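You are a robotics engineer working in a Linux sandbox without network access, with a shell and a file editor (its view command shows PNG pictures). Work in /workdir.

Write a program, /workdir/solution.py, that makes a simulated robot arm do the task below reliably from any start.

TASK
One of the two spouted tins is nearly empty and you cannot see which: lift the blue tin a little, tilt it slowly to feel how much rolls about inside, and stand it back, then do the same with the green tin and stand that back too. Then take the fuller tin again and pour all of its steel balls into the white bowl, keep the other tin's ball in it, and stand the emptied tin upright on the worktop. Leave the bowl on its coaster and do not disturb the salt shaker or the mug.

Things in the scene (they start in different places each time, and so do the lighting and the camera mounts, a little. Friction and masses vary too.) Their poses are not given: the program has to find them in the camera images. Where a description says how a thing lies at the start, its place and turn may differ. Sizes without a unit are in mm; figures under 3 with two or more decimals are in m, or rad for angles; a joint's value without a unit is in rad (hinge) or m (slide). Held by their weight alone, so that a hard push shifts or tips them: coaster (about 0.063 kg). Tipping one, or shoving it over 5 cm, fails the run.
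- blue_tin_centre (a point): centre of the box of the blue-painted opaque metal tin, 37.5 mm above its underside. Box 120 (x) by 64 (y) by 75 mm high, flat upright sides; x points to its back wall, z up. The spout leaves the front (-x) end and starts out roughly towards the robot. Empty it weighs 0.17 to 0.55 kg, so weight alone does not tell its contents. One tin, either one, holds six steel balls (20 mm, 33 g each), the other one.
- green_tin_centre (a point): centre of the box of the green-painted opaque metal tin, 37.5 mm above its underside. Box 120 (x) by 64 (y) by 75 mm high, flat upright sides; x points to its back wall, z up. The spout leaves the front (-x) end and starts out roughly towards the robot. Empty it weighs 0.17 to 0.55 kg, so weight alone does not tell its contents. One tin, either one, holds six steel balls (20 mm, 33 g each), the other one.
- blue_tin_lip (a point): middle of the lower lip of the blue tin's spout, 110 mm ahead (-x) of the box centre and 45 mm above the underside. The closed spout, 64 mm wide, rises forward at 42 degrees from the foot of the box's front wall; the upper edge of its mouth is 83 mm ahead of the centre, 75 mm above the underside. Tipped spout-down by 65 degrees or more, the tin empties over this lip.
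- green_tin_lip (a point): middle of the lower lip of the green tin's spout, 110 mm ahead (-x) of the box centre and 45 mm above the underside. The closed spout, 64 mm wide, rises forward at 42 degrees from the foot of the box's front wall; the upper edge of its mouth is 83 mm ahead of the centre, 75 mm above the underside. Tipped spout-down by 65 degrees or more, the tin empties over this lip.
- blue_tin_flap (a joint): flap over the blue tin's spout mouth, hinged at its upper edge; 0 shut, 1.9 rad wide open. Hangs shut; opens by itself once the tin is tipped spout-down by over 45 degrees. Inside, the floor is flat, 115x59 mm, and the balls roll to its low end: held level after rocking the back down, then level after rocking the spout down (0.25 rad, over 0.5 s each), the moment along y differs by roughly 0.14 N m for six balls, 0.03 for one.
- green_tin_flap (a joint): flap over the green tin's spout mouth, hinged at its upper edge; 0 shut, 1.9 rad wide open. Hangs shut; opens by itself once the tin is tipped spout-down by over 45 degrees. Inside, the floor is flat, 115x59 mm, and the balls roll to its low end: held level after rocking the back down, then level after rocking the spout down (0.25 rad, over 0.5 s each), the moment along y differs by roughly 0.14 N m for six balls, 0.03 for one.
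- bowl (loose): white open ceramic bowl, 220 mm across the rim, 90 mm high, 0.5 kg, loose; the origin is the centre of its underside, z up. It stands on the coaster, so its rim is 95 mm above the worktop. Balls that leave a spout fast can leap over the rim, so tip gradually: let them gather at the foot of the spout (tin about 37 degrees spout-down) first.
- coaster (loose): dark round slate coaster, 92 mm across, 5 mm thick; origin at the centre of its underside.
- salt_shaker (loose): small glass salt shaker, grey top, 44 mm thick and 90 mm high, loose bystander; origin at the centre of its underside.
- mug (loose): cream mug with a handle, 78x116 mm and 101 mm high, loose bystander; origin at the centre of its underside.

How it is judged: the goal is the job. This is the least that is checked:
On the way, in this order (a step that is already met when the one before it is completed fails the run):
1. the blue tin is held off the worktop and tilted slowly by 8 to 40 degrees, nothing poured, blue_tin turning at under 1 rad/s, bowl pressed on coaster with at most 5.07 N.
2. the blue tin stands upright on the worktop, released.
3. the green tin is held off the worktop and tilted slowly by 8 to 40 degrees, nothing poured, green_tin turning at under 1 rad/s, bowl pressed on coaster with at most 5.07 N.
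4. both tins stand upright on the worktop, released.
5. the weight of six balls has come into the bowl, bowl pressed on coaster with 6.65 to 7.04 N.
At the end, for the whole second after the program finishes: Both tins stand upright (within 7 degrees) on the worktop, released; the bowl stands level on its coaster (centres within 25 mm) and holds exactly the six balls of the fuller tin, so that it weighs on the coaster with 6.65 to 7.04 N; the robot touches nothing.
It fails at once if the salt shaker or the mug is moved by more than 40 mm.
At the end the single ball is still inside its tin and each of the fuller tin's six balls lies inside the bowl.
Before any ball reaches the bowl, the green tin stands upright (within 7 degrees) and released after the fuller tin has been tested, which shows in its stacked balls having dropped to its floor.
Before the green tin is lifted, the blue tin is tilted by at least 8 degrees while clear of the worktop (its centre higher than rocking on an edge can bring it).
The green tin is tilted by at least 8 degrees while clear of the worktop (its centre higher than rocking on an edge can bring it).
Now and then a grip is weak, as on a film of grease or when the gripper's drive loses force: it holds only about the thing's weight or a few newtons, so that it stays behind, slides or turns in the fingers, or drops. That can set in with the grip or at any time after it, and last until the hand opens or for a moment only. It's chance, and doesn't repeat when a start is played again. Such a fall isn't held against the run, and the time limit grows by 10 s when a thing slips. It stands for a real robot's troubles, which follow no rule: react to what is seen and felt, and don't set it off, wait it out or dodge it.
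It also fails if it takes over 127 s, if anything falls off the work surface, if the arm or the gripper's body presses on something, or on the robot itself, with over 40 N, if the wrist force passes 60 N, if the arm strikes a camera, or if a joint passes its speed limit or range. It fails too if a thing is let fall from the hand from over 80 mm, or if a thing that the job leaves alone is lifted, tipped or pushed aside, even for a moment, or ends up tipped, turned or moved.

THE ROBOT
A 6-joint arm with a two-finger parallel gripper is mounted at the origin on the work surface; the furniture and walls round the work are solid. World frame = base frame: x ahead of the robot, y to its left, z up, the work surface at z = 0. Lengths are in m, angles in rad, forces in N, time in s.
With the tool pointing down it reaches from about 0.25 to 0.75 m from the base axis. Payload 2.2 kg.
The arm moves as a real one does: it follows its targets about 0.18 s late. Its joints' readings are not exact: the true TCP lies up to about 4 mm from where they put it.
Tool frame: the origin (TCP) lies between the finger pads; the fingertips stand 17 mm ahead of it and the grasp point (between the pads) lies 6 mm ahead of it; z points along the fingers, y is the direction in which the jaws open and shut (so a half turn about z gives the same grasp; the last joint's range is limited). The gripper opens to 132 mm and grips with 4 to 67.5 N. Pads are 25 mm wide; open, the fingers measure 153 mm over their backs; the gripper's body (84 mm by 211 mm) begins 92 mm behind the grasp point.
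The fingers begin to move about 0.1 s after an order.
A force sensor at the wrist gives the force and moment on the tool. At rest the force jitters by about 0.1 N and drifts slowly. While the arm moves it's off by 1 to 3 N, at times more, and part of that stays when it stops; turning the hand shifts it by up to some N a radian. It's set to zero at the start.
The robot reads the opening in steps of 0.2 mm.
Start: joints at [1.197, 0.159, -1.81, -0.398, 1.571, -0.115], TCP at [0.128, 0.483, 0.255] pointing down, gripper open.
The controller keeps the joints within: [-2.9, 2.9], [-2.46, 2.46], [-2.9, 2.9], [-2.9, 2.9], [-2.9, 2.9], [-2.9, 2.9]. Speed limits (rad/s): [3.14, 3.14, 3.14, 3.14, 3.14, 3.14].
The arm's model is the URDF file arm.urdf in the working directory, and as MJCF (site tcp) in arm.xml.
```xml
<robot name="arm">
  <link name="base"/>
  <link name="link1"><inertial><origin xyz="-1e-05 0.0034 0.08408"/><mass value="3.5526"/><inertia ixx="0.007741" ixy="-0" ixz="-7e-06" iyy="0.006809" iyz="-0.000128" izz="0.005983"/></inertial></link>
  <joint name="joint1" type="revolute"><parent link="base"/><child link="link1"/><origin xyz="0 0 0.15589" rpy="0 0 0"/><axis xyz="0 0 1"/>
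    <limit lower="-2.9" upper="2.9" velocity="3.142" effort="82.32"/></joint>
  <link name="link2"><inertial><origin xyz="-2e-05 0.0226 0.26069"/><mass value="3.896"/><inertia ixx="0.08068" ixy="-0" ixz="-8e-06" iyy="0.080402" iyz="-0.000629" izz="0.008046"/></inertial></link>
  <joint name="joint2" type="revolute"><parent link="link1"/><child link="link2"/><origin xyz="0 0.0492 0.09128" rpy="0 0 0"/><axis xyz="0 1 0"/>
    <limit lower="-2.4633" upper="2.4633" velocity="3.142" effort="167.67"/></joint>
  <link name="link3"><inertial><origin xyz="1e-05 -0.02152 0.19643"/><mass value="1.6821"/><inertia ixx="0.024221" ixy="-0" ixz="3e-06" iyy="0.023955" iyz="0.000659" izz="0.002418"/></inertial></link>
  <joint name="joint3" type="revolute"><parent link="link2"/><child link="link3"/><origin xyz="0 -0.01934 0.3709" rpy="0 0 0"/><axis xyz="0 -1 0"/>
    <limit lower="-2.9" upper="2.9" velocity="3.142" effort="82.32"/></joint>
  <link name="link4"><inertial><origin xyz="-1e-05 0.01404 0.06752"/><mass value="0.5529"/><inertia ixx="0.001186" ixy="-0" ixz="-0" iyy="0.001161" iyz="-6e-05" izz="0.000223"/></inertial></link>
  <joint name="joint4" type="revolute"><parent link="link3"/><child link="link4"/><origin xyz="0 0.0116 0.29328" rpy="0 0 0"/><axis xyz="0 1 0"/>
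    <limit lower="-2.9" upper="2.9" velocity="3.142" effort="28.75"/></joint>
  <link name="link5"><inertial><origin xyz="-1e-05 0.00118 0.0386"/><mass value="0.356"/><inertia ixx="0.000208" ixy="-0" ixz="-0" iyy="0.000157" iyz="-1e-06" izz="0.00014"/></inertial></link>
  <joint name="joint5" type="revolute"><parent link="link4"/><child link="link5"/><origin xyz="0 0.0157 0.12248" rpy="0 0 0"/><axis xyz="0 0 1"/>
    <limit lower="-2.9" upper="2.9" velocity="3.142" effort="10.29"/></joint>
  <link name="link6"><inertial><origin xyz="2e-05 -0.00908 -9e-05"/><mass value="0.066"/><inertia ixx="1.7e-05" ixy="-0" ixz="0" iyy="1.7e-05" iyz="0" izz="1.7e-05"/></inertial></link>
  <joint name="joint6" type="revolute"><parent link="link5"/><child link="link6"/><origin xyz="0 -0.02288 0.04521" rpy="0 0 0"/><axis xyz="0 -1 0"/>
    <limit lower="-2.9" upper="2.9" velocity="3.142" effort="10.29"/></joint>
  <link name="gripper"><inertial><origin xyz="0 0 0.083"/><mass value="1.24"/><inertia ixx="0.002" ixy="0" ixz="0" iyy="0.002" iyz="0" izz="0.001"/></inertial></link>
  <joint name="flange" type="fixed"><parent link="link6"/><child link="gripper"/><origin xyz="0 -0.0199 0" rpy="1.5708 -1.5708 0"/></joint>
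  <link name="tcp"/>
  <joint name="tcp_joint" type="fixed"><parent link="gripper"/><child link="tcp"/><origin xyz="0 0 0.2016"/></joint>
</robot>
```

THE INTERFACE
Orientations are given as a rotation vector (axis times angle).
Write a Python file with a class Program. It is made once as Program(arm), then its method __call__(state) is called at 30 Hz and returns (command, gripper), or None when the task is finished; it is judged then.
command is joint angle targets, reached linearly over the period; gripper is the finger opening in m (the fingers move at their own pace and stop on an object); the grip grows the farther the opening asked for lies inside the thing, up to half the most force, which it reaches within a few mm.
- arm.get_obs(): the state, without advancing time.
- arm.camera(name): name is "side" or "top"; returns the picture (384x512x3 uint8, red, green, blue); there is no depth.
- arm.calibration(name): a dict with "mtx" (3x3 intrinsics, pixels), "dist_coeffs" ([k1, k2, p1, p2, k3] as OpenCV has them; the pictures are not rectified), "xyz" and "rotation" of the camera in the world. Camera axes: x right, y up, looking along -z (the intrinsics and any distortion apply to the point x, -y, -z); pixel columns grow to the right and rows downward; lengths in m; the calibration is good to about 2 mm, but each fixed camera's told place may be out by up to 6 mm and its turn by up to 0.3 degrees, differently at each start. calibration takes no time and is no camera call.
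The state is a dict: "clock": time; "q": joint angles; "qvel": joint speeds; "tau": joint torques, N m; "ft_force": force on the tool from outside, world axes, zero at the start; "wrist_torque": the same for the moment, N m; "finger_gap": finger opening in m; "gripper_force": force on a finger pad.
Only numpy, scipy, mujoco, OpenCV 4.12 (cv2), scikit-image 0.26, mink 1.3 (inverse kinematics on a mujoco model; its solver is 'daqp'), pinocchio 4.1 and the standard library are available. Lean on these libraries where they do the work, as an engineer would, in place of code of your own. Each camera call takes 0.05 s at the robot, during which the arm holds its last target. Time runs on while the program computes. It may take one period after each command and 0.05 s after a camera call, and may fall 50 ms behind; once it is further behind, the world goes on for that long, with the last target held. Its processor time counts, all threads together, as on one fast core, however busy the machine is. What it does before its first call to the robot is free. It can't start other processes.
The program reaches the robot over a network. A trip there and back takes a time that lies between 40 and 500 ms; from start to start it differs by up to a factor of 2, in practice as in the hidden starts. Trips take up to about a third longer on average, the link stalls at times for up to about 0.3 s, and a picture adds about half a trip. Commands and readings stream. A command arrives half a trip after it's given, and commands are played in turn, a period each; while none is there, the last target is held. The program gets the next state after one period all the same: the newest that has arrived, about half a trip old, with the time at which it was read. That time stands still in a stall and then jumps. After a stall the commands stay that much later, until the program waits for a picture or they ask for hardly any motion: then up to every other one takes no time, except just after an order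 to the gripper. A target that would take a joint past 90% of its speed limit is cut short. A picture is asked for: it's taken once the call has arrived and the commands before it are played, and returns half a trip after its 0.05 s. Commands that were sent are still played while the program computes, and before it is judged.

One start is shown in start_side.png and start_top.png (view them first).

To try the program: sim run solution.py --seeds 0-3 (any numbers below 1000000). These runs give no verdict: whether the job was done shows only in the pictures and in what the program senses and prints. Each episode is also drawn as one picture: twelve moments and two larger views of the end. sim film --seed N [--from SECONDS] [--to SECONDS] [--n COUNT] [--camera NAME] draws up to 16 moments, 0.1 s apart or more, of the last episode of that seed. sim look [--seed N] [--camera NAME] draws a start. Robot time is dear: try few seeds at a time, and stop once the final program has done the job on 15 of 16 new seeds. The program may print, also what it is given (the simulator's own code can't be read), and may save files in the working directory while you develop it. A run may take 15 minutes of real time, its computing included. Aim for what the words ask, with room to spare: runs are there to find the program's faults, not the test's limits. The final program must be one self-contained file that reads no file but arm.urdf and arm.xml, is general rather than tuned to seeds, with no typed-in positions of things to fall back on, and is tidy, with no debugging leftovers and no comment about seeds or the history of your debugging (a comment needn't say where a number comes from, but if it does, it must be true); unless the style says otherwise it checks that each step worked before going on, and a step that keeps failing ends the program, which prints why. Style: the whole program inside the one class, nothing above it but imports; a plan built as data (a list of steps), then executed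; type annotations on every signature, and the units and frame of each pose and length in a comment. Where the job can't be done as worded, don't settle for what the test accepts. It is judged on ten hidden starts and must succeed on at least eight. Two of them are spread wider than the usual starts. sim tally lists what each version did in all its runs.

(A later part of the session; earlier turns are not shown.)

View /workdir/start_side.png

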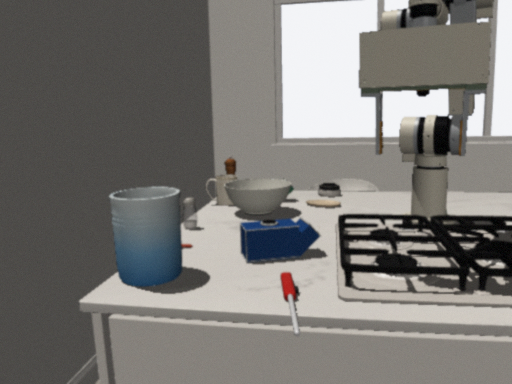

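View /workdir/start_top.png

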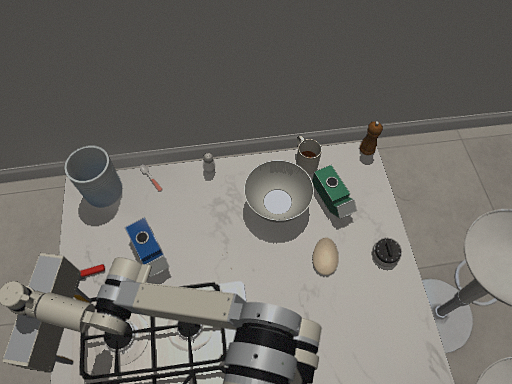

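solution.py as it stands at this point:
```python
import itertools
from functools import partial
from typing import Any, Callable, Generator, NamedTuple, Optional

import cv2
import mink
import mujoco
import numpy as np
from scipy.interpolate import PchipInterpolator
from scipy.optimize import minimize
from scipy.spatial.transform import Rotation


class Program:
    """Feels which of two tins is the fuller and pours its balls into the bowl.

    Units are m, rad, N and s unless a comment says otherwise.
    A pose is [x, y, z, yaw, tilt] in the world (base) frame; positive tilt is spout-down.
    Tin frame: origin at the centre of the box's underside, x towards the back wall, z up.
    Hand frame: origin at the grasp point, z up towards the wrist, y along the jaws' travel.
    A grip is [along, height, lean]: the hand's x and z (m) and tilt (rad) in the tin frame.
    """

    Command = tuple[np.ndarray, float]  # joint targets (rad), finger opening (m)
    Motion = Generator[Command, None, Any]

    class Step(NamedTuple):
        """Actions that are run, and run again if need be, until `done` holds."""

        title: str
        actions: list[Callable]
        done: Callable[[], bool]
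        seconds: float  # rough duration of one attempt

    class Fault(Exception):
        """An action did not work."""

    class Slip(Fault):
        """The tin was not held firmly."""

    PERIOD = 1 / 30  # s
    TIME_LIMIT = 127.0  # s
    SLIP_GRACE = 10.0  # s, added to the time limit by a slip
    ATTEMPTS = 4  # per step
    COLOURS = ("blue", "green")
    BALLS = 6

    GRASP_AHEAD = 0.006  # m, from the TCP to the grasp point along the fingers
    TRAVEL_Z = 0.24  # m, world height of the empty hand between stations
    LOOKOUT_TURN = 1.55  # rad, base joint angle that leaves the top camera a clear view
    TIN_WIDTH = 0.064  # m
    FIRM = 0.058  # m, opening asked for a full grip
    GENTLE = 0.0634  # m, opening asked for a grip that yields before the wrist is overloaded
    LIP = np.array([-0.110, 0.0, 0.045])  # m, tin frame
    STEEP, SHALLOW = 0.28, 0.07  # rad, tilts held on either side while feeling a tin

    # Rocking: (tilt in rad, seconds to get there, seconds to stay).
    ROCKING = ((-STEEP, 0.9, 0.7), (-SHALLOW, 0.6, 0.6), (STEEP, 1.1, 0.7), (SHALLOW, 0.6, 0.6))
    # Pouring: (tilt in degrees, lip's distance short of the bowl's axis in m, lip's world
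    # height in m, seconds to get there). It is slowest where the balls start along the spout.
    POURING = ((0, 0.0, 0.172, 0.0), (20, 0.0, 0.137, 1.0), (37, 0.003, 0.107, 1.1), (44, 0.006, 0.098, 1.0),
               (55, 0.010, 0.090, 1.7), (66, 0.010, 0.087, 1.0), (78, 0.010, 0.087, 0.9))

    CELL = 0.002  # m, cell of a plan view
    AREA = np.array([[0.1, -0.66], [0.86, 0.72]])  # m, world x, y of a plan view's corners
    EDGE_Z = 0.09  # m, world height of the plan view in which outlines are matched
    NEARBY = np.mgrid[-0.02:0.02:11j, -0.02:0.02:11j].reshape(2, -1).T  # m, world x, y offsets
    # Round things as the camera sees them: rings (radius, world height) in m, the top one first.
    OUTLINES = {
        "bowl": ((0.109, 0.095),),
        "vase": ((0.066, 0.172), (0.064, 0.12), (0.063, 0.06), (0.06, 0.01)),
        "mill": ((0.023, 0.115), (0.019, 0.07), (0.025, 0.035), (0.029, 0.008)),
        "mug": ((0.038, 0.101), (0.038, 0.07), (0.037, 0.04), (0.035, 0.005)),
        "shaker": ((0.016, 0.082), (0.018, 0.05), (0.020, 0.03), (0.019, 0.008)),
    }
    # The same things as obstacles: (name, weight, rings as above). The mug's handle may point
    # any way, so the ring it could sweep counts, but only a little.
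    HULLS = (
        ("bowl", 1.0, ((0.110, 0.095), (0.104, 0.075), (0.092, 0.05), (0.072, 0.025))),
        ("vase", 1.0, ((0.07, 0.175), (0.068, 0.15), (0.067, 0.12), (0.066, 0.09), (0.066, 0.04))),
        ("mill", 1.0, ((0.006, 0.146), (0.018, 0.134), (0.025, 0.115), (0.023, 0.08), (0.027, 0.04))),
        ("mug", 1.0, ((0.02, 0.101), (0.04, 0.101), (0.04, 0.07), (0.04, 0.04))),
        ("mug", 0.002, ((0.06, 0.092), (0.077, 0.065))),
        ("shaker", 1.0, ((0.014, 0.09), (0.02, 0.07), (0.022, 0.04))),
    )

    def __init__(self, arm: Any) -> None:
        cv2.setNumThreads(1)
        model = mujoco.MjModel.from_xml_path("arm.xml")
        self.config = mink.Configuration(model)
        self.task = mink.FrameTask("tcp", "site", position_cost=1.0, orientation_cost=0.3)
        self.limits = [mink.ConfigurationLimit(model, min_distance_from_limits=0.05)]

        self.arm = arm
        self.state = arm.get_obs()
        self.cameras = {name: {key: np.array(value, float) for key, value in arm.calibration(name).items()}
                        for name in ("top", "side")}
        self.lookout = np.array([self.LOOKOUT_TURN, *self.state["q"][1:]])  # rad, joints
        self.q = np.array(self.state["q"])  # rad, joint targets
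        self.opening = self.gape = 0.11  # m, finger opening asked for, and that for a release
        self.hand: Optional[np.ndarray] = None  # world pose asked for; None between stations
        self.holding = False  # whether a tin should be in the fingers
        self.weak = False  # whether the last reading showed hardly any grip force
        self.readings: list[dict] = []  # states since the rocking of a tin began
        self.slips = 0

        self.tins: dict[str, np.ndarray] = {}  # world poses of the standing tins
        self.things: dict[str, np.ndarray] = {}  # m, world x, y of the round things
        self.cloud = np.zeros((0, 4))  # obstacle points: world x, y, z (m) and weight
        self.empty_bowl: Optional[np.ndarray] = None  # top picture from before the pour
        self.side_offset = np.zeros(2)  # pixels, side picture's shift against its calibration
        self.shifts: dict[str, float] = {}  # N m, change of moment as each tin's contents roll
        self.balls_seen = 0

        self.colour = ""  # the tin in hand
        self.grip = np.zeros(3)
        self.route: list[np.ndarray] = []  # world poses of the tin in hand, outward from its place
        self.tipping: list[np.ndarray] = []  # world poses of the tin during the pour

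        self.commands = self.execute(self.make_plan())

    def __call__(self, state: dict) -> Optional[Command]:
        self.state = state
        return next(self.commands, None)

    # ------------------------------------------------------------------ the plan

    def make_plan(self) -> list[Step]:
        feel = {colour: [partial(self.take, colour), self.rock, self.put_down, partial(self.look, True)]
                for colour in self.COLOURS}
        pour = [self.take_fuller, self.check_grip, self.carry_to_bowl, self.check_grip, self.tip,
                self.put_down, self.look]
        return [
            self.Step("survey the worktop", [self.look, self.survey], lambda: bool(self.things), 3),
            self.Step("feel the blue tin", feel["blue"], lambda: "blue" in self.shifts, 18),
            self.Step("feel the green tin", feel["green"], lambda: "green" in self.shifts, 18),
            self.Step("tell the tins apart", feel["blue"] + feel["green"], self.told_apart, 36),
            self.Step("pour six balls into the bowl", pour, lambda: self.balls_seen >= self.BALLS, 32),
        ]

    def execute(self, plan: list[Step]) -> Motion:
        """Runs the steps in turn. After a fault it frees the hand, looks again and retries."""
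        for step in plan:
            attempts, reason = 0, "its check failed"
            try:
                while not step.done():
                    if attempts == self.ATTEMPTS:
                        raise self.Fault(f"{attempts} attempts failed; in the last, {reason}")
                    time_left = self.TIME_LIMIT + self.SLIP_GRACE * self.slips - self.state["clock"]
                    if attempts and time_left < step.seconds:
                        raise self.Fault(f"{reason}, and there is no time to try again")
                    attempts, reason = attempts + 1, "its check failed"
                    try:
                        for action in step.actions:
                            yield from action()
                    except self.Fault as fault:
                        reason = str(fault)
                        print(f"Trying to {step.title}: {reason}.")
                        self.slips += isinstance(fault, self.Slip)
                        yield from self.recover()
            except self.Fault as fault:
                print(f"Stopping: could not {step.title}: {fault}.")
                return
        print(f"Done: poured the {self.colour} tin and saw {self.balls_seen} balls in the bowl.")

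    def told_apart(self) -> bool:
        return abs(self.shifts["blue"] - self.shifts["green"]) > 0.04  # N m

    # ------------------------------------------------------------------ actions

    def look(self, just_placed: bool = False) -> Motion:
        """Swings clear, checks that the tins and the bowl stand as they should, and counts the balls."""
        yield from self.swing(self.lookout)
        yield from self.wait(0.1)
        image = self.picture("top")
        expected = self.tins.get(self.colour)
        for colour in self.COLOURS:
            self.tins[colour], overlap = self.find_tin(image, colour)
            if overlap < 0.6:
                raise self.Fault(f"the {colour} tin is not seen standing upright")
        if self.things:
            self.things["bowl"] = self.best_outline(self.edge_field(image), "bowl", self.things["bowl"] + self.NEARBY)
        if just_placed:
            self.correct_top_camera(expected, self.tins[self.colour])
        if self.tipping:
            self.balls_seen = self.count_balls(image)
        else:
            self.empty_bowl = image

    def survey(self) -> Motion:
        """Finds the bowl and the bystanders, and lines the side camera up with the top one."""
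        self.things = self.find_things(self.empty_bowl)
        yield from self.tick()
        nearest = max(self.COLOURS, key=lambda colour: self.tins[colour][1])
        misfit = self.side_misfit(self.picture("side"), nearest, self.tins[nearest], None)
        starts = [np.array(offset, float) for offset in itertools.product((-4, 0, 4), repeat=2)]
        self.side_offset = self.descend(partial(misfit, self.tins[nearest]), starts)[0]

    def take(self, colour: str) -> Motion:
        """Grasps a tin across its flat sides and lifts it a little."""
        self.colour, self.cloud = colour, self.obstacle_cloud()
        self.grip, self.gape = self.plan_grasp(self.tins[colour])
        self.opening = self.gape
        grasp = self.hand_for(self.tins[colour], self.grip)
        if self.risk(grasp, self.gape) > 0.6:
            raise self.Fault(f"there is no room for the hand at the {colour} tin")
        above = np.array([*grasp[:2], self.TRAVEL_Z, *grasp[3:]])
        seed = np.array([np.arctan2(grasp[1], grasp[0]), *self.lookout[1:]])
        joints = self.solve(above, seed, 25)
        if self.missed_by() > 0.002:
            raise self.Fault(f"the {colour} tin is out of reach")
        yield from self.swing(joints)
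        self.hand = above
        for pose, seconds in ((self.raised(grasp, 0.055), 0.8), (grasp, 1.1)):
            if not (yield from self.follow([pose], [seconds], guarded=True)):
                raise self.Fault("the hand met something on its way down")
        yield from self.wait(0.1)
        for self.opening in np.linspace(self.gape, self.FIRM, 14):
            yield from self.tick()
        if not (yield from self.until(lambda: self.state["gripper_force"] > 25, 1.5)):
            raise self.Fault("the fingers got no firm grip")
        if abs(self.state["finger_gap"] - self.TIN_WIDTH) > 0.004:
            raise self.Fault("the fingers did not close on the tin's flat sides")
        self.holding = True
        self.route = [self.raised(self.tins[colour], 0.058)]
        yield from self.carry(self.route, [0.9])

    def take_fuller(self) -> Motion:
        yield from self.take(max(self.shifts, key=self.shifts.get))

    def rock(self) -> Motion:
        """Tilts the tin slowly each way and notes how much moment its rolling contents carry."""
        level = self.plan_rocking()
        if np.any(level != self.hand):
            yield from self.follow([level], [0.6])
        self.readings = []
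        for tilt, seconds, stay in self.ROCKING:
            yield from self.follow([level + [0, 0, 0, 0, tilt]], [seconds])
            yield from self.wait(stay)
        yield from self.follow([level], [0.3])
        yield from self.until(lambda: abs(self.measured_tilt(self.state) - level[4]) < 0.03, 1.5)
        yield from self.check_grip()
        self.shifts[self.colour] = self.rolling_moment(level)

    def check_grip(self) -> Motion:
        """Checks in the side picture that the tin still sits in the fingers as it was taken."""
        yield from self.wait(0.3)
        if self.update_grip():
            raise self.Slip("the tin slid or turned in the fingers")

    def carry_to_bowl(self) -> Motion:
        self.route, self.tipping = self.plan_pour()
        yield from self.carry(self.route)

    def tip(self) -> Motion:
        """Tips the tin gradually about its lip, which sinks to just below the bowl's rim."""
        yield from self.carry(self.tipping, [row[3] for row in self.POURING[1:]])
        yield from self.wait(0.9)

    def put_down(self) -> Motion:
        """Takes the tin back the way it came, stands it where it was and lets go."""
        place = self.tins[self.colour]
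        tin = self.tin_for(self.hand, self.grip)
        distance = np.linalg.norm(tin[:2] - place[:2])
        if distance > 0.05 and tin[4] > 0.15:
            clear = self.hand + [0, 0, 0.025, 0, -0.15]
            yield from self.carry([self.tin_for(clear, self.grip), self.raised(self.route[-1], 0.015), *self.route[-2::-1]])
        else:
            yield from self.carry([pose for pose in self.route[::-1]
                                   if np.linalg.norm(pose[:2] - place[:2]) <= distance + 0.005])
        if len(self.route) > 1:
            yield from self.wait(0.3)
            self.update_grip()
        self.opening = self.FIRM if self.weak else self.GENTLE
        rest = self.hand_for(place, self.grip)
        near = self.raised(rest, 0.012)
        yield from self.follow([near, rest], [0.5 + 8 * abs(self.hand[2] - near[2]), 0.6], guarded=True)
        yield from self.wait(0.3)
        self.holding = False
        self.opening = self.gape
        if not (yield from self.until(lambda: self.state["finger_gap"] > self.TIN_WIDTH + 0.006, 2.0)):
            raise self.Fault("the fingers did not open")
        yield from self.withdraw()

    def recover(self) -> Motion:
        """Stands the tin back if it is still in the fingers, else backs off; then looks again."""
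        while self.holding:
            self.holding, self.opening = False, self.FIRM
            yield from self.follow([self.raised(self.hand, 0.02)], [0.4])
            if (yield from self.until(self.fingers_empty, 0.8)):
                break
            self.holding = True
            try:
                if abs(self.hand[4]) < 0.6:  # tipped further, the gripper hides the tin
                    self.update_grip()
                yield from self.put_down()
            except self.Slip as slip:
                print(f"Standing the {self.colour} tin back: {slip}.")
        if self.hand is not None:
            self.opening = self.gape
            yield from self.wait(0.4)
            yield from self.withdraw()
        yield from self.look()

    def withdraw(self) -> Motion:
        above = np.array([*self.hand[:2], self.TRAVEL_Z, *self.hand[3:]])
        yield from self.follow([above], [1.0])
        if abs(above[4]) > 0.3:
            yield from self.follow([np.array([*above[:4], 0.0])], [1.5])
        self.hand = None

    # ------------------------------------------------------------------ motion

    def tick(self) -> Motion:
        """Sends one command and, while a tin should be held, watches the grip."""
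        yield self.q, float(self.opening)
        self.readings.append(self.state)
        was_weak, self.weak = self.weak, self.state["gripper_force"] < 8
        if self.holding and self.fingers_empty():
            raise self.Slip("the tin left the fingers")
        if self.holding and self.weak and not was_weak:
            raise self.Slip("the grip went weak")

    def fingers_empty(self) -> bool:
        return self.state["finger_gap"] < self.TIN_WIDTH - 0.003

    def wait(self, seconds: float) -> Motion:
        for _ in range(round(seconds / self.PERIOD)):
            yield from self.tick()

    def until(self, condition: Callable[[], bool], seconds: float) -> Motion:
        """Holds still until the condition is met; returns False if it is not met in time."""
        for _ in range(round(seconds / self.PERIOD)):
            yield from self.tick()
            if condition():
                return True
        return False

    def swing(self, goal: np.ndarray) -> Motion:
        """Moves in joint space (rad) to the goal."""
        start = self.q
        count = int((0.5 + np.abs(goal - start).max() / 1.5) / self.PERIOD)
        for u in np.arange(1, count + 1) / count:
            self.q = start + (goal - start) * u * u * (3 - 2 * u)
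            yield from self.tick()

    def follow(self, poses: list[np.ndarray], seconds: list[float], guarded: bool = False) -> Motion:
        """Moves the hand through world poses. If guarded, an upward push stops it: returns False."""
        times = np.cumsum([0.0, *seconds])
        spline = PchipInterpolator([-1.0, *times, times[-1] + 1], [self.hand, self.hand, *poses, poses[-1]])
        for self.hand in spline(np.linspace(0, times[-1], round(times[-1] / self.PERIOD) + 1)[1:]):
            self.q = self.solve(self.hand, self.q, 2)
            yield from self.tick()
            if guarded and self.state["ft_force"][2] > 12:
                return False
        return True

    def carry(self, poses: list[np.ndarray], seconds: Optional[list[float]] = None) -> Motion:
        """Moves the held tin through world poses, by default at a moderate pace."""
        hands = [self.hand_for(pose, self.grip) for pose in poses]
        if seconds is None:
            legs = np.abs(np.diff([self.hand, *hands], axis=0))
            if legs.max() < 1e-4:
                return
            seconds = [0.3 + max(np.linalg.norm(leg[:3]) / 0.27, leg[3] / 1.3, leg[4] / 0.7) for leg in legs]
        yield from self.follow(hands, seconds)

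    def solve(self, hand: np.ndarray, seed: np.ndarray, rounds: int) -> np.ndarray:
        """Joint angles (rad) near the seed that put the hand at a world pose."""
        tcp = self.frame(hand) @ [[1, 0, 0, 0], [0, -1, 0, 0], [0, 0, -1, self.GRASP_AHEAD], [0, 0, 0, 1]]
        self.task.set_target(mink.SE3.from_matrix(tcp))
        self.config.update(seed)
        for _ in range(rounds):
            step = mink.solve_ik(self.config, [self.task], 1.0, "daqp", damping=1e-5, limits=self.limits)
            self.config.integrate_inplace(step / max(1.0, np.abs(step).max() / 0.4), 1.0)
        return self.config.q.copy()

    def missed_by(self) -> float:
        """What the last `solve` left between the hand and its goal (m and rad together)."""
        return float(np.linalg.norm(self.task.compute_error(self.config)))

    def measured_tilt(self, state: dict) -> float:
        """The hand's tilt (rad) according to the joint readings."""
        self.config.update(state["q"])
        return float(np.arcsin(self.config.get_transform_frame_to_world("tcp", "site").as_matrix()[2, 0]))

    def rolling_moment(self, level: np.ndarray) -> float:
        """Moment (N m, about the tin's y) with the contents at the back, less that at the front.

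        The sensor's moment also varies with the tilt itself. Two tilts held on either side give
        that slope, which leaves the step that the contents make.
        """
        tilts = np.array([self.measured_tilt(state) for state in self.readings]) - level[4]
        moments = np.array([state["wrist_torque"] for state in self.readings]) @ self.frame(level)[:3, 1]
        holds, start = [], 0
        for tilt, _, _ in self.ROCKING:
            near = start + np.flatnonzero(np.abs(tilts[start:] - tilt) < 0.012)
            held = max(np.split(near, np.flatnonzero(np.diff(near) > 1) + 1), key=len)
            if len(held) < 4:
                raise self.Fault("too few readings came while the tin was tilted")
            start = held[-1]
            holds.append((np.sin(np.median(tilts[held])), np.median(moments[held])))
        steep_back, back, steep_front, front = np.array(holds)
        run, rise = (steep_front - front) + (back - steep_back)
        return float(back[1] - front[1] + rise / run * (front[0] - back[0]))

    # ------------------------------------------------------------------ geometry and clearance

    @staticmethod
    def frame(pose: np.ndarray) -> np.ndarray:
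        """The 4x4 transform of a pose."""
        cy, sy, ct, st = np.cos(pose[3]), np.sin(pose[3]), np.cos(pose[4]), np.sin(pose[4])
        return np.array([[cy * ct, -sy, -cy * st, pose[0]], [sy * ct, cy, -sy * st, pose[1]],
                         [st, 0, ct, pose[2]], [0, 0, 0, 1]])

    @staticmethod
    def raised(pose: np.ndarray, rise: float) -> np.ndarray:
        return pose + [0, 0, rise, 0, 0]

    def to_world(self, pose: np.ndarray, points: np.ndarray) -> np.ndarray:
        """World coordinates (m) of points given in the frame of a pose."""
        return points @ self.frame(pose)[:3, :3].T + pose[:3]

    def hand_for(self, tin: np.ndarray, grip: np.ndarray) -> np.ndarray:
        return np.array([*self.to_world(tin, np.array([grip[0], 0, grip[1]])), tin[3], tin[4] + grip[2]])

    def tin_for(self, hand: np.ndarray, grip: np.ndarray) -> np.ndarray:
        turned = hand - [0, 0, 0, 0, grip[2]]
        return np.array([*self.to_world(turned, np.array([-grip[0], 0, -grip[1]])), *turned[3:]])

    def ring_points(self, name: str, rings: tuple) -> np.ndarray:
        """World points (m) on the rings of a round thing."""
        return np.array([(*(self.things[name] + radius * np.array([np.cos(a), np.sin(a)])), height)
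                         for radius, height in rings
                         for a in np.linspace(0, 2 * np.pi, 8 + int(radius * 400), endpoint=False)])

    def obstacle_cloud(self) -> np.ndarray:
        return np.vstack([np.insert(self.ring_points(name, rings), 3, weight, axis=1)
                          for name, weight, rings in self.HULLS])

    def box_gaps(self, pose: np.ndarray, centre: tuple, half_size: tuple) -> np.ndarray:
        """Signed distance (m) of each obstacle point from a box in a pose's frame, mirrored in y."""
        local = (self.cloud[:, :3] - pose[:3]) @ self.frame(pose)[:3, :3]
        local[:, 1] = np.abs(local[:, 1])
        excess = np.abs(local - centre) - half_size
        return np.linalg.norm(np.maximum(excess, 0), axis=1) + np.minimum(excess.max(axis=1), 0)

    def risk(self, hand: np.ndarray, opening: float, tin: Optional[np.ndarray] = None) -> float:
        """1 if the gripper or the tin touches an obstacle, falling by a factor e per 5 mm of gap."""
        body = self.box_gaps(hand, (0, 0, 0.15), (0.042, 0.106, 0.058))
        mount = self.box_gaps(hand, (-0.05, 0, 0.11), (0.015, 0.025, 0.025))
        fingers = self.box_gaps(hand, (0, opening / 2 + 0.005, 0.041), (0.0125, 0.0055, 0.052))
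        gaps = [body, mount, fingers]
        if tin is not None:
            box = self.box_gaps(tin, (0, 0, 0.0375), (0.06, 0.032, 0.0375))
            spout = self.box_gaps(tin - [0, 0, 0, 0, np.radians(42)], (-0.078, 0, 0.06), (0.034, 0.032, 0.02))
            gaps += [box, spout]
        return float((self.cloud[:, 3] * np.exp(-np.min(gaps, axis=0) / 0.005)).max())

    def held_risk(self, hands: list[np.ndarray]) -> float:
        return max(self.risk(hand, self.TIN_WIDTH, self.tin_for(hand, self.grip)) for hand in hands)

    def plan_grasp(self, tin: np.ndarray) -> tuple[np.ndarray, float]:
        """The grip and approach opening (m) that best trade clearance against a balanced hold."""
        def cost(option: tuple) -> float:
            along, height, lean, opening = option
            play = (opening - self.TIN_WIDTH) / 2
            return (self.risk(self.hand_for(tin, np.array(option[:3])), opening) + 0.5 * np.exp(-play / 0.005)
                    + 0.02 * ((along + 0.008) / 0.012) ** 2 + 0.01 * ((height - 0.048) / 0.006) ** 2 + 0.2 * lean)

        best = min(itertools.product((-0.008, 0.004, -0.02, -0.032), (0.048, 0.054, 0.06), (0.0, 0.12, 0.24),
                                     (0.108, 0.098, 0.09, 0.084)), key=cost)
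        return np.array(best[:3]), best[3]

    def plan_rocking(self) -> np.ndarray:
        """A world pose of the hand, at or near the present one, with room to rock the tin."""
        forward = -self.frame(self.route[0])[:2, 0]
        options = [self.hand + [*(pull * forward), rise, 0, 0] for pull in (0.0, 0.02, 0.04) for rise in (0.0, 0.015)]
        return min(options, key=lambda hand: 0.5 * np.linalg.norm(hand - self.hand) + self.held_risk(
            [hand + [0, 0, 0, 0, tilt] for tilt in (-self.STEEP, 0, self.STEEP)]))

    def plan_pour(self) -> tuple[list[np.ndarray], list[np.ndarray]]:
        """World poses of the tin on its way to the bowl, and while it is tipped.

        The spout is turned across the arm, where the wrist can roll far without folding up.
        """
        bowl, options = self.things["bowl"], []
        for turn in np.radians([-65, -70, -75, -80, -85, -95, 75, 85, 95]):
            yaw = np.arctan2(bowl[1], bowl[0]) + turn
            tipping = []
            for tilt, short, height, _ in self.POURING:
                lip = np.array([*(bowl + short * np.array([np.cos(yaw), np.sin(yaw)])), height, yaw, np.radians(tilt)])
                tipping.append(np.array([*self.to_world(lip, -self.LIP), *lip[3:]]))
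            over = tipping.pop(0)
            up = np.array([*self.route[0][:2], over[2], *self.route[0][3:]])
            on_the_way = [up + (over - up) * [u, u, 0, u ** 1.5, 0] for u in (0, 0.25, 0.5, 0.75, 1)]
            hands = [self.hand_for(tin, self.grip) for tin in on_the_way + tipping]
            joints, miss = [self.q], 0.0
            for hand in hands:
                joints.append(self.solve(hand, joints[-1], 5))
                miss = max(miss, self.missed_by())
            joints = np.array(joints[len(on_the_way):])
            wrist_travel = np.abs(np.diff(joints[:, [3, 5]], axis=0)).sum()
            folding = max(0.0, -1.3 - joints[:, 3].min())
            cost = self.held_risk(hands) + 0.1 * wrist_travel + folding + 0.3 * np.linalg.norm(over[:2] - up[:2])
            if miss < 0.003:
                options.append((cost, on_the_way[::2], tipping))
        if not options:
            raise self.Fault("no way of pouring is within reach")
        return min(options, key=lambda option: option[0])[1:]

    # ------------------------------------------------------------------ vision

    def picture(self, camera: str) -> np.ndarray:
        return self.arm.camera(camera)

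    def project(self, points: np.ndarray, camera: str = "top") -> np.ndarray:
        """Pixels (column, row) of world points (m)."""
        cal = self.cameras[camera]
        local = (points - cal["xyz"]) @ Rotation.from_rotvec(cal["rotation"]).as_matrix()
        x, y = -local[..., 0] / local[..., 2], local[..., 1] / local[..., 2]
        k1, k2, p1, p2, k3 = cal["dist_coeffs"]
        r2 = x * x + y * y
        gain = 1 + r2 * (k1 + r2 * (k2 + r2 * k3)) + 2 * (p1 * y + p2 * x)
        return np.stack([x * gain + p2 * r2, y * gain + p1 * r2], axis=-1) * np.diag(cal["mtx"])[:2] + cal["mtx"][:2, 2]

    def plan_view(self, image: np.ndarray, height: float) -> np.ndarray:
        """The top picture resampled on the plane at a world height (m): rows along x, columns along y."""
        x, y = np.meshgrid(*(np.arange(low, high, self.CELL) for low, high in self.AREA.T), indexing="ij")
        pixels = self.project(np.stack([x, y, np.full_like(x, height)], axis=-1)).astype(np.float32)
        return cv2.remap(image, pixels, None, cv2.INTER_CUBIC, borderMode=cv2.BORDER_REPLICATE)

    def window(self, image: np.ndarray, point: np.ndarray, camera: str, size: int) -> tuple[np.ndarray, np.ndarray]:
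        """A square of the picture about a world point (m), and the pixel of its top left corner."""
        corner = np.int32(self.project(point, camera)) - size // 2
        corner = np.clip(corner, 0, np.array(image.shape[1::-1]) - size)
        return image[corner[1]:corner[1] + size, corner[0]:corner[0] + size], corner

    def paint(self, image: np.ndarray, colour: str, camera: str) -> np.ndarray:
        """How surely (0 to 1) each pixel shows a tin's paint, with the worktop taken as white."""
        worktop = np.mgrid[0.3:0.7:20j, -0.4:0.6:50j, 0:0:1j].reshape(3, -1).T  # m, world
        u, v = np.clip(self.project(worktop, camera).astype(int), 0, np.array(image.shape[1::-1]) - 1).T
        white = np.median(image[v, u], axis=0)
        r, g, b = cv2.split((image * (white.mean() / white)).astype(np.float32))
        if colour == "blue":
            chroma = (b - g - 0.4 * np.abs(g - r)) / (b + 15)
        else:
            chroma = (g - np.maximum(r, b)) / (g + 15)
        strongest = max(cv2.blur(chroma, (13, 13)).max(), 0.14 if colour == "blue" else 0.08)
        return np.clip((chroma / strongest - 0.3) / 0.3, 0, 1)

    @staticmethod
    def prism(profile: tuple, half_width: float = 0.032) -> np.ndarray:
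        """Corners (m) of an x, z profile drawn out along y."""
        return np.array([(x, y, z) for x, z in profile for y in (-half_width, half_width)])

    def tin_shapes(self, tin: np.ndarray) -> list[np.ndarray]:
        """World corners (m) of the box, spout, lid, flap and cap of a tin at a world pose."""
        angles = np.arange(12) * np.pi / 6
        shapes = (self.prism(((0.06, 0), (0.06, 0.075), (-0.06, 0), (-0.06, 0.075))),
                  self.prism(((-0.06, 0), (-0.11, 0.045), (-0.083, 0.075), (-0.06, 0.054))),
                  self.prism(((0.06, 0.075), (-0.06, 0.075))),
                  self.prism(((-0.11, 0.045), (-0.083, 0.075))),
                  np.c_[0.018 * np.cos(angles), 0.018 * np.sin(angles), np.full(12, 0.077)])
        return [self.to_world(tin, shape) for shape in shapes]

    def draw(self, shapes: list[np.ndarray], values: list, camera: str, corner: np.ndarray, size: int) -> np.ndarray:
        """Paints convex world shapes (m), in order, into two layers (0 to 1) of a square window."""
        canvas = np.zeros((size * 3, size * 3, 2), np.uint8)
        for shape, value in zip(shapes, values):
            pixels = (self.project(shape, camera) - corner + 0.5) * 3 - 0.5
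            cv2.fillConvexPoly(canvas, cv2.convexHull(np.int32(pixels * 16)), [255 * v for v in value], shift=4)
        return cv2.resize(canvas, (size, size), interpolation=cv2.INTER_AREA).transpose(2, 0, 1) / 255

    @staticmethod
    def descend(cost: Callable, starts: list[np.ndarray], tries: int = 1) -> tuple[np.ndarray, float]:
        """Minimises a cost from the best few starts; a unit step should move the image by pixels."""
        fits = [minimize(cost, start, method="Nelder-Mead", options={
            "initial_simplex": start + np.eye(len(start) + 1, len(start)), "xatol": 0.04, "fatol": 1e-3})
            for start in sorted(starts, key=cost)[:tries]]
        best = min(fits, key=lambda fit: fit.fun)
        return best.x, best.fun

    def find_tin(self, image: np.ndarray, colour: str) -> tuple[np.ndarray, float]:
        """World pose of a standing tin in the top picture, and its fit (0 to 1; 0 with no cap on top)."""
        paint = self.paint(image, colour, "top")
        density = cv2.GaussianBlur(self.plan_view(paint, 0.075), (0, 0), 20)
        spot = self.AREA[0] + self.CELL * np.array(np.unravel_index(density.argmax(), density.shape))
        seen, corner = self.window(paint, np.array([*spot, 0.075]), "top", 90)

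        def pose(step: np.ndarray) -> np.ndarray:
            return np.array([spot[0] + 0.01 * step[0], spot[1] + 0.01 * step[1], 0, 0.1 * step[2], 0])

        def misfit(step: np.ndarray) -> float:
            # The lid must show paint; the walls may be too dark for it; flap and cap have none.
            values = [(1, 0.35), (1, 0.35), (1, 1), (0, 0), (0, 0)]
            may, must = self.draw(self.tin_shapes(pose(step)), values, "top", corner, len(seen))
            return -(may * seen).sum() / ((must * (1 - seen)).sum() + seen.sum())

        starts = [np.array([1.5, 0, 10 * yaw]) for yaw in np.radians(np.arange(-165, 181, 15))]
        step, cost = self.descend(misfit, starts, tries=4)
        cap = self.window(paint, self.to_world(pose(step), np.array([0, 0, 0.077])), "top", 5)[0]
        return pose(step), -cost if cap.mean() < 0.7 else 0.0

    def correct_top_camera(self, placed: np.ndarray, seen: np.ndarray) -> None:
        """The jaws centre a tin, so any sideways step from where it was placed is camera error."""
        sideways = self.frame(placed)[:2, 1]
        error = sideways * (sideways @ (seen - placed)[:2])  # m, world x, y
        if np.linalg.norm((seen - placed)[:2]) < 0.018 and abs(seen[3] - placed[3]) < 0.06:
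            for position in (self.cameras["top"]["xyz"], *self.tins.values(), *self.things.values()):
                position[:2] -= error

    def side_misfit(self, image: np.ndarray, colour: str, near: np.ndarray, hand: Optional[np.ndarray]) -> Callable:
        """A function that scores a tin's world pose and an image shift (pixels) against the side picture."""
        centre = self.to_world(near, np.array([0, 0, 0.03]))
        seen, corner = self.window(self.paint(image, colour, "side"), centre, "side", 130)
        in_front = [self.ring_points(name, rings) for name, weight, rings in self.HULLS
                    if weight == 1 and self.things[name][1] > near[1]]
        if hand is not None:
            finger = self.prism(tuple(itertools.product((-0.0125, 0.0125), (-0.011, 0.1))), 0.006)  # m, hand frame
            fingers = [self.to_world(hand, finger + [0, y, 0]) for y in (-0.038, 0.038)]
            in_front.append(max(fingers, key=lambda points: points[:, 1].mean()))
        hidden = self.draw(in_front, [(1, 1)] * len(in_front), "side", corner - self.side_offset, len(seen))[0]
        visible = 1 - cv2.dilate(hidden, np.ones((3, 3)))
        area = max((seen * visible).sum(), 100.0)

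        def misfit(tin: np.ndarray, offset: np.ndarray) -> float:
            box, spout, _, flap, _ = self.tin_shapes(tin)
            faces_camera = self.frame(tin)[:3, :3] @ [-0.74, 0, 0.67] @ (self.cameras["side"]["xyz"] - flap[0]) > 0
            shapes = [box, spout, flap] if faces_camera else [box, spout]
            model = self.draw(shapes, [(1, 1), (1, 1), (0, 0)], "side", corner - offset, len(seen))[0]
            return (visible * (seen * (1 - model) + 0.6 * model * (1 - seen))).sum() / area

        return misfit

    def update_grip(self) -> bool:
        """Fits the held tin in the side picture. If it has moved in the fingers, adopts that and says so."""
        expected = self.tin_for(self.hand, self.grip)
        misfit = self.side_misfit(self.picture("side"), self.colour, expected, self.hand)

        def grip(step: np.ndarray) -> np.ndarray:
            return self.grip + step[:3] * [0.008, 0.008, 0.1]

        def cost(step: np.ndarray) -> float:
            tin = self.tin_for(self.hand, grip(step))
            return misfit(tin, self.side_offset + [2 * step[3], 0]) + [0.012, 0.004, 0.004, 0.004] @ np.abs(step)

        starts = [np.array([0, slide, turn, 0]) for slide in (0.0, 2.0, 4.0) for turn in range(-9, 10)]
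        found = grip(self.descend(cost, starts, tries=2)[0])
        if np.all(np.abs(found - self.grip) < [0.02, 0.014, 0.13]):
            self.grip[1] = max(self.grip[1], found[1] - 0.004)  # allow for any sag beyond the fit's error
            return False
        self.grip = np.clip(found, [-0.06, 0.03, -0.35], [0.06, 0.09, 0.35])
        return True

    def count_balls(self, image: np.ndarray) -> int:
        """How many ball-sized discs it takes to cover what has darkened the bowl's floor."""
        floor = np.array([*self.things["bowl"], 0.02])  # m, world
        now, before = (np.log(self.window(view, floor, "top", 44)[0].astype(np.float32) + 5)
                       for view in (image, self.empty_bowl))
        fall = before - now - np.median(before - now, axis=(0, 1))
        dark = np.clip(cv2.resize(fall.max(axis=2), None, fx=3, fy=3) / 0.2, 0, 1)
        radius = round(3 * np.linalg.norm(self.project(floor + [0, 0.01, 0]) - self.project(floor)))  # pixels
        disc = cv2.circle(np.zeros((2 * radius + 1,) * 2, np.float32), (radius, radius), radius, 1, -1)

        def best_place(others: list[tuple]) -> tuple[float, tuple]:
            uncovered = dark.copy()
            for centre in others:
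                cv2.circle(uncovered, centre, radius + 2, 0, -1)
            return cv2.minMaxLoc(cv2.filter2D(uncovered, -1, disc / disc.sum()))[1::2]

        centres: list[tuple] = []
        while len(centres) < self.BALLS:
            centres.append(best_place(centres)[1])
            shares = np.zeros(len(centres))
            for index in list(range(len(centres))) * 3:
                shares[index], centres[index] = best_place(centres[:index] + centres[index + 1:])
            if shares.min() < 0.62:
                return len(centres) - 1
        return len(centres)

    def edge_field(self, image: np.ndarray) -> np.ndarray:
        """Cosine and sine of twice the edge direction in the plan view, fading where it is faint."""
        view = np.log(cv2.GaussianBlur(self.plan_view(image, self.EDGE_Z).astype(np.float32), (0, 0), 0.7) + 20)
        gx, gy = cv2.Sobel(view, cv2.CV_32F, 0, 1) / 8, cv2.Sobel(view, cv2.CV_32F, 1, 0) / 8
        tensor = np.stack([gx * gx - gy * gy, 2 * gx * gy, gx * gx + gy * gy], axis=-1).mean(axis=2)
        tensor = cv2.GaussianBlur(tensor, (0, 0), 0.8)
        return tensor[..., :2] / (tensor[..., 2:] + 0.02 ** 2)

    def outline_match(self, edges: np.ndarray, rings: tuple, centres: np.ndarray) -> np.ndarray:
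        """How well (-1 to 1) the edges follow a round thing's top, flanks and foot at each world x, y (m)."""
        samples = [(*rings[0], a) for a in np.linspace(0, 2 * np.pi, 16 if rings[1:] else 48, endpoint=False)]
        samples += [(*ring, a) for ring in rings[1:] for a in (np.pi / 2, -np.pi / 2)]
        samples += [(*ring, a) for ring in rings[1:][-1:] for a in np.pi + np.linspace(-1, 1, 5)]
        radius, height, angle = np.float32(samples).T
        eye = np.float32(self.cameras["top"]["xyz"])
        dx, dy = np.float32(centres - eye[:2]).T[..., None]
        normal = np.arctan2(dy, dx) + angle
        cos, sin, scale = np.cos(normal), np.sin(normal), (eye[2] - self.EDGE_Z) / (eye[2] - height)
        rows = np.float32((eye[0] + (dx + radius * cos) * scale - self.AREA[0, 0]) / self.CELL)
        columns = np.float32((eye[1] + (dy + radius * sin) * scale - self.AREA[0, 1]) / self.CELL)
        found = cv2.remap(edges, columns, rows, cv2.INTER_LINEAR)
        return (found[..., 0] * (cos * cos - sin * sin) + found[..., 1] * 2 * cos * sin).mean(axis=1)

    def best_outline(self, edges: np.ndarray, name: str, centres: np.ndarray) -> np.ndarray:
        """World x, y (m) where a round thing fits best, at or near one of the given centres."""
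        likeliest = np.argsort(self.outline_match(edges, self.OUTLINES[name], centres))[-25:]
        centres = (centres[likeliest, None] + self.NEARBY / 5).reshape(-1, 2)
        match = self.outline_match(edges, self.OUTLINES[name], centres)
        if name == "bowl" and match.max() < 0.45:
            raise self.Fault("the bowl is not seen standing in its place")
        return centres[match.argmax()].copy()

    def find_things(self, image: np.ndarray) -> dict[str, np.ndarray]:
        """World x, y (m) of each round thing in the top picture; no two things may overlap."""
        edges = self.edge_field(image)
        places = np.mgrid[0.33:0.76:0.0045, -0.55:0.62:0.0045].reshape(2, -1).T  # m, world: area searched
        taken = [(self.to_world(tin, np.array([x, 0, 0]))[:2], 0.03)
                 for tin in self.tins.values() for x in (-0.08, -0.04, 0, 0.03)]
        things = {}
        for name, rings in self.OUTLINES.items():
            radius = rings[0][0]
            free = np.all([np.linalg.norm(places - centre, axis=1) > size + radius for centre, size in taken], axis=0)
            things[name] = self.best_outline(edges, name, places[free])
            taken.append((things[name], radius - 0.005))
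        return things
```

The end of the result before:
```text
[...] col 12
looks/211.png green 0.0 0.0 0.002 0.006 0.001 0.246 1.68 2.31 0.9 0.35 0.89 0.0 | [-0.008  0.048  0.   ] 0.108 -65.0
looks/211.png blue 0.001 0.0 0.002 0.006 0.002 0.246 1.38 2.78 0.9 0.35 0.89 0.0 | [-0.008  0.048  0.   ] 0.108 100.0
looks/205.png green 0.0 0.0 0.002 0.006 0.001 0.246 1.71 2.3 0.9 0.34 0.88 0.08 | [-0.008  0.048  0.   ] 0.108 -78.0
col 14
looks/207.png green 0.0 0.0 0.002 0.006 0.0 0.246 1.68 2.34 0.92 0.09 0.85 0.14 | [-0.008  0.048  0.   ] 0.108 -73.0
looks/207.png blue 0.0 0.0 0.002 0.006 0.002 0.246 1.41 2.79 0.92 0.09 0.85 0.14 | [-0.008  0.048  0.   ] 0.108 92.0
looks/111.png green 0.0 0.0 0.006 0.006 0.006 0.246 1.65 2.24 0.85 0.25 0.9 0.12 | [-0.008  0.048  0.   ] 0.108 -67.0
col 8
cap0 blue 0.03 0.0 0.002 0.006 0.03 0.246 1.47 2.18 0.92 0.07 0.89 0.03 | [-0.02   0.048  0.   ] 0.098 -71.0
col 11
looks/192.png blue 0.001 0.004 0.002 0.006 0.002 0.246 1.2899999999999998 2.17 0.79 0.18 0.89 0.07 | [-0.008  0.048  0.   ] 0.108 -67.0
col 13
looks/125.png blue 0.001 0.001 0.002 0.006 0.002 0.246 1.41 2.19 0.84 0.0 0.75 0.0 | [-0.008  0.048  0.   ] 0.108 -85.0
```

```bash
cd /workdir; python3 - <<'E'
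s=open('solution.py').read()
def rep(a,b):
    global s
    assert s.count(a)==1,(s.count(a),a); s=s.replace(a,b)
rep("(0.048, 0.054, 0.06), (0.0, 0.12, 0.24),","(0.048, 0.054, 0.06, 0.064), (0.0, 0.08),")
rep("np.radians([-65, -70, -75, -80, -85, -95, 75, 85, 95])","np.radians(np.arange(-60, -101, -4))")
rep('''                lip = np.array([*(bowl + short * np.array([np.cos(yaw), np.sin(yaw)])), height, yaw, np.radians(tilt)])
''','''                tilt = min(np.radians(tilt), self.MOST_TILT - self.grip[2])
                lip = np.array([*(bowl + short * np.array([np.cos(yaw), np.sin(yaw)])), height, yaw, tilt])
''')
rep('''    STEEP, SHALLOW''','''    MOST_TILT = 1.36  # rad, of the hand; much more would bring the wrist to its singularity
    STEEP, SHALLOW''')
rep('''            wrist_travel = np.abs(np.diff(joints[:, [3, 5]], axis=0)).sum()
''','''            moves = np.abs(np.diff(joints, axis=0))  # rad, from one pouring pose to the next
''')
rep("0.1 * wrist_travel + folding + 0.3 * np.linalg.norm(over[:2] - up[:2])","0.1 * moves[:, [3, 5]].sum() + folding")
rep("if miss < 0.003:","if miss < 0.003 and moves.max() < 0.8:")
open('solution.py','w').write(s)
E
for i in 0 1 2 3; do OMP_NUM_THREADS=1 python3 dev/offline.py $i > dev/off$i.txt 2>&1 & done; wait; cat dev/off?.txt > dev/off.txt; wc -l dev/off.txt; grep -A12 Trace dev/off.txt | head -30; for c in 3 4 5 6 7 9 10; do echo col $c; sort -g -r -k$c dev/off.txt | head -4; done
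```

```text
258 dev/off.txt
col 3
looks/190.png blue 0.382 0.051 0.007 0.006 0.363 0.246 1.44 2.3 0.83 0.0 0.84 0.0 | [-0.02   0.048  0.08 ] 0.084 -76.0
looks/136.png blue 0.154 0.021 0.008 0.006 0.151 0.246 1.47 2.04 0.88 0.02 0.93 0.0 | [-0.032  0.048  0.08 ] 0.084 -77.0
looks/129.png green 0.148 0.021 0.006 0.006 0.145 0.246 1.44 1.95 0.92 0.14 0.87 0.08 | [-0.02   0.048  0.08 ] 0.084 -70.0
looks/113.png green 0.146 0.024 0.008 0.006 0.146 0.246 1.68 2.14 0.91 0.0 0.86 0.0 | [0.004 0.048 0.   ] 0.084 -89.0
col 4
looks/190.png blue 0.382 0.051 0.007 0.006 0.363 0.246 1.44 2.3 0.83 0.0 0.84 0.0 | [-0.02   0.048  0.08 ] 0.084 -76.0
looks/113.png green 0.146 0.024 0.008 0.006 0.146 0.246 1.68 2.14 0.91 0.0 0.86 0.0 | [0.004 0.048 0.   ] 0.084 -89.0
looks/136.png blue 0.154 0.021 0.008 0.006 0.151 0.246 1.47 2.04 0.88 0.02 0.93 0.0 | [-0.032  0.048  0.08 ] 0.084 -77.0
looks/129.png green 0.148 0.021 0.006 0.006 0.145 0.246 1.44 1.95 0.92 0.14 0.87 0.08 | [-0.02   0.048  0.08 ] 0.084 -70.0
col 5
looks/155.png green 0.074 0.013 0.011 0.006 0.074 0.246 1.65 2.04 0.92 0.01 0.88 0.0 | [-0.032  0.048  0.   ] 0.084 -72.0
looks/136.png blue 0.154 0.021 0.008 0.006 0.151 0.246 1.47 2.04 0.88 0.02 0.93 0.0 | [-0.032  0.048  0.08 ] 0.084 -77.0
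looks/113.png green 0.146 0.024 0.008 0.006 0.146 0.246 1.68 2.14 0.91 0.0 0.86 0.0 | [0.004 0.048 0.   ] 0.084 -89.0
looks/190.png blue 0.382 0.051 0.007 0.006 0.363 0.246 1.44 2.3 0.83 0.0 0.84 0.0 | [-0.02   0.048  0.08 ] 0.084 -76.0
col 6
looks/129.png blue 0.029 0.0 0.006 0.007 0.029 0.246 1.71 1.87 0.92 0.14 0.87 0.08 | [-0.032  0.054  0.08 ] 0.108 -70.0
looks/219.png green 0.015 0.001 0.002 0.006 0.015 0.246 1.44 2.22 0.84 0.0 0.84 0.01 | [-0.02   0.048  0.   ] 0.098 -72.0
looks/219.png blue 0.0 0.0 0.002 0.006 0.001 0.246 1.71 2.22 0.84 0.0 0.84 0.01 | [-0.008  0.048  0.   ] 0.108 -72.0
looks/218.png green 0.0 0.0 0.006 0.006 0.005 0.246 1.71 2.06 0.89 0.26 0.86 0.0 | [-0.008  0.048  0.   ] 0.108 -70.0
col 7
looks/190.png blue 0.382 0.051 0.007 0.006 0.363 0.246 1.44 2.3 0.83 0.0 0.84 0.0 | [-0.02   0.048  0.08 ] 0.084 -76.0
looks/136.png blue 0.154 0.021 0.008 0.006 0.151 0.246 1.47 2.04 0.88 0.02 0.93 0.0 | [-0.032  0.048  0.08 ] 0.084 -77.0
looks/113.png green 0.146 0.024 0.008 0.006 0.146 0.246 1.68 2.14 0.91 0.0 0.86 0.0 | [0.004 0.048 0.   ] 0.084 -89.0
looks/129.png green 0.148 0.021 0.006 0.006 0.145 0.246 1.44 1.95 0.92 0.14 0.87 0.08 | [-0.02   0.048  0.08 ] 0.084 -70.0
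col 9
looks/151.png blue 0.0 0.0 0.006 0.006 0.006 0.246 1.74 1.9 0.9 0.04 0.88 0.0 | [-0.008  0.048  0.   ] 0.108 -76.0
looks/219.png blue 0.0 0.0 0.002 0.006 0.001 0.246 1.71 2.22 0.84 0.0 0.84 0.01 | [-0.008  0.048  0.   ] 0.108 -72.0
looks/218.png green 0.0 0.0 0.006 0.006 0.005 0.246 1.71 2.06 0.89 0.26 0.86 0.0 | [-0.008  0.048  0.   ] 0.108 -70.0
looks/217.png green 0.0 0.001 0.003 0.006 0.003 0.246 1.71 2.21 0.89 0.18 0.76 0.0 | [-0.008  0.048  0.   ] 0.108 -81.0
col 10
looks/177.png blue 0.064 0.002 0.003 0.006 0.064 0.246 1.68 2.78 0.93 0.23 0.91 0.0 | [-0.032  0.054  0.08 ] 0.108 -99.0
looks/183.png blue 0.0 0.0 0.002 0.006 0.0 0.246 1.68 2.77 0.92 0.01 0.85 0.01 | [-0.008  0.048  0.   ] 0.108 -79.0
looks/177.png green 0.0 0.002 0.002 0.006 0.002 0.246 1.2899999999999998 2.77 0.93 0.23 0.91 0.0 | [-0.008  0.048  0.   ] 0.108 -99.0
looks/150.png green 0.0 0.0 0.002 0.006 0.001 0.246 1.71 2.77 0.91 0.02 0.9 0.01 | [-0.008  0.048  0.   ] 0.108 -86.0
```

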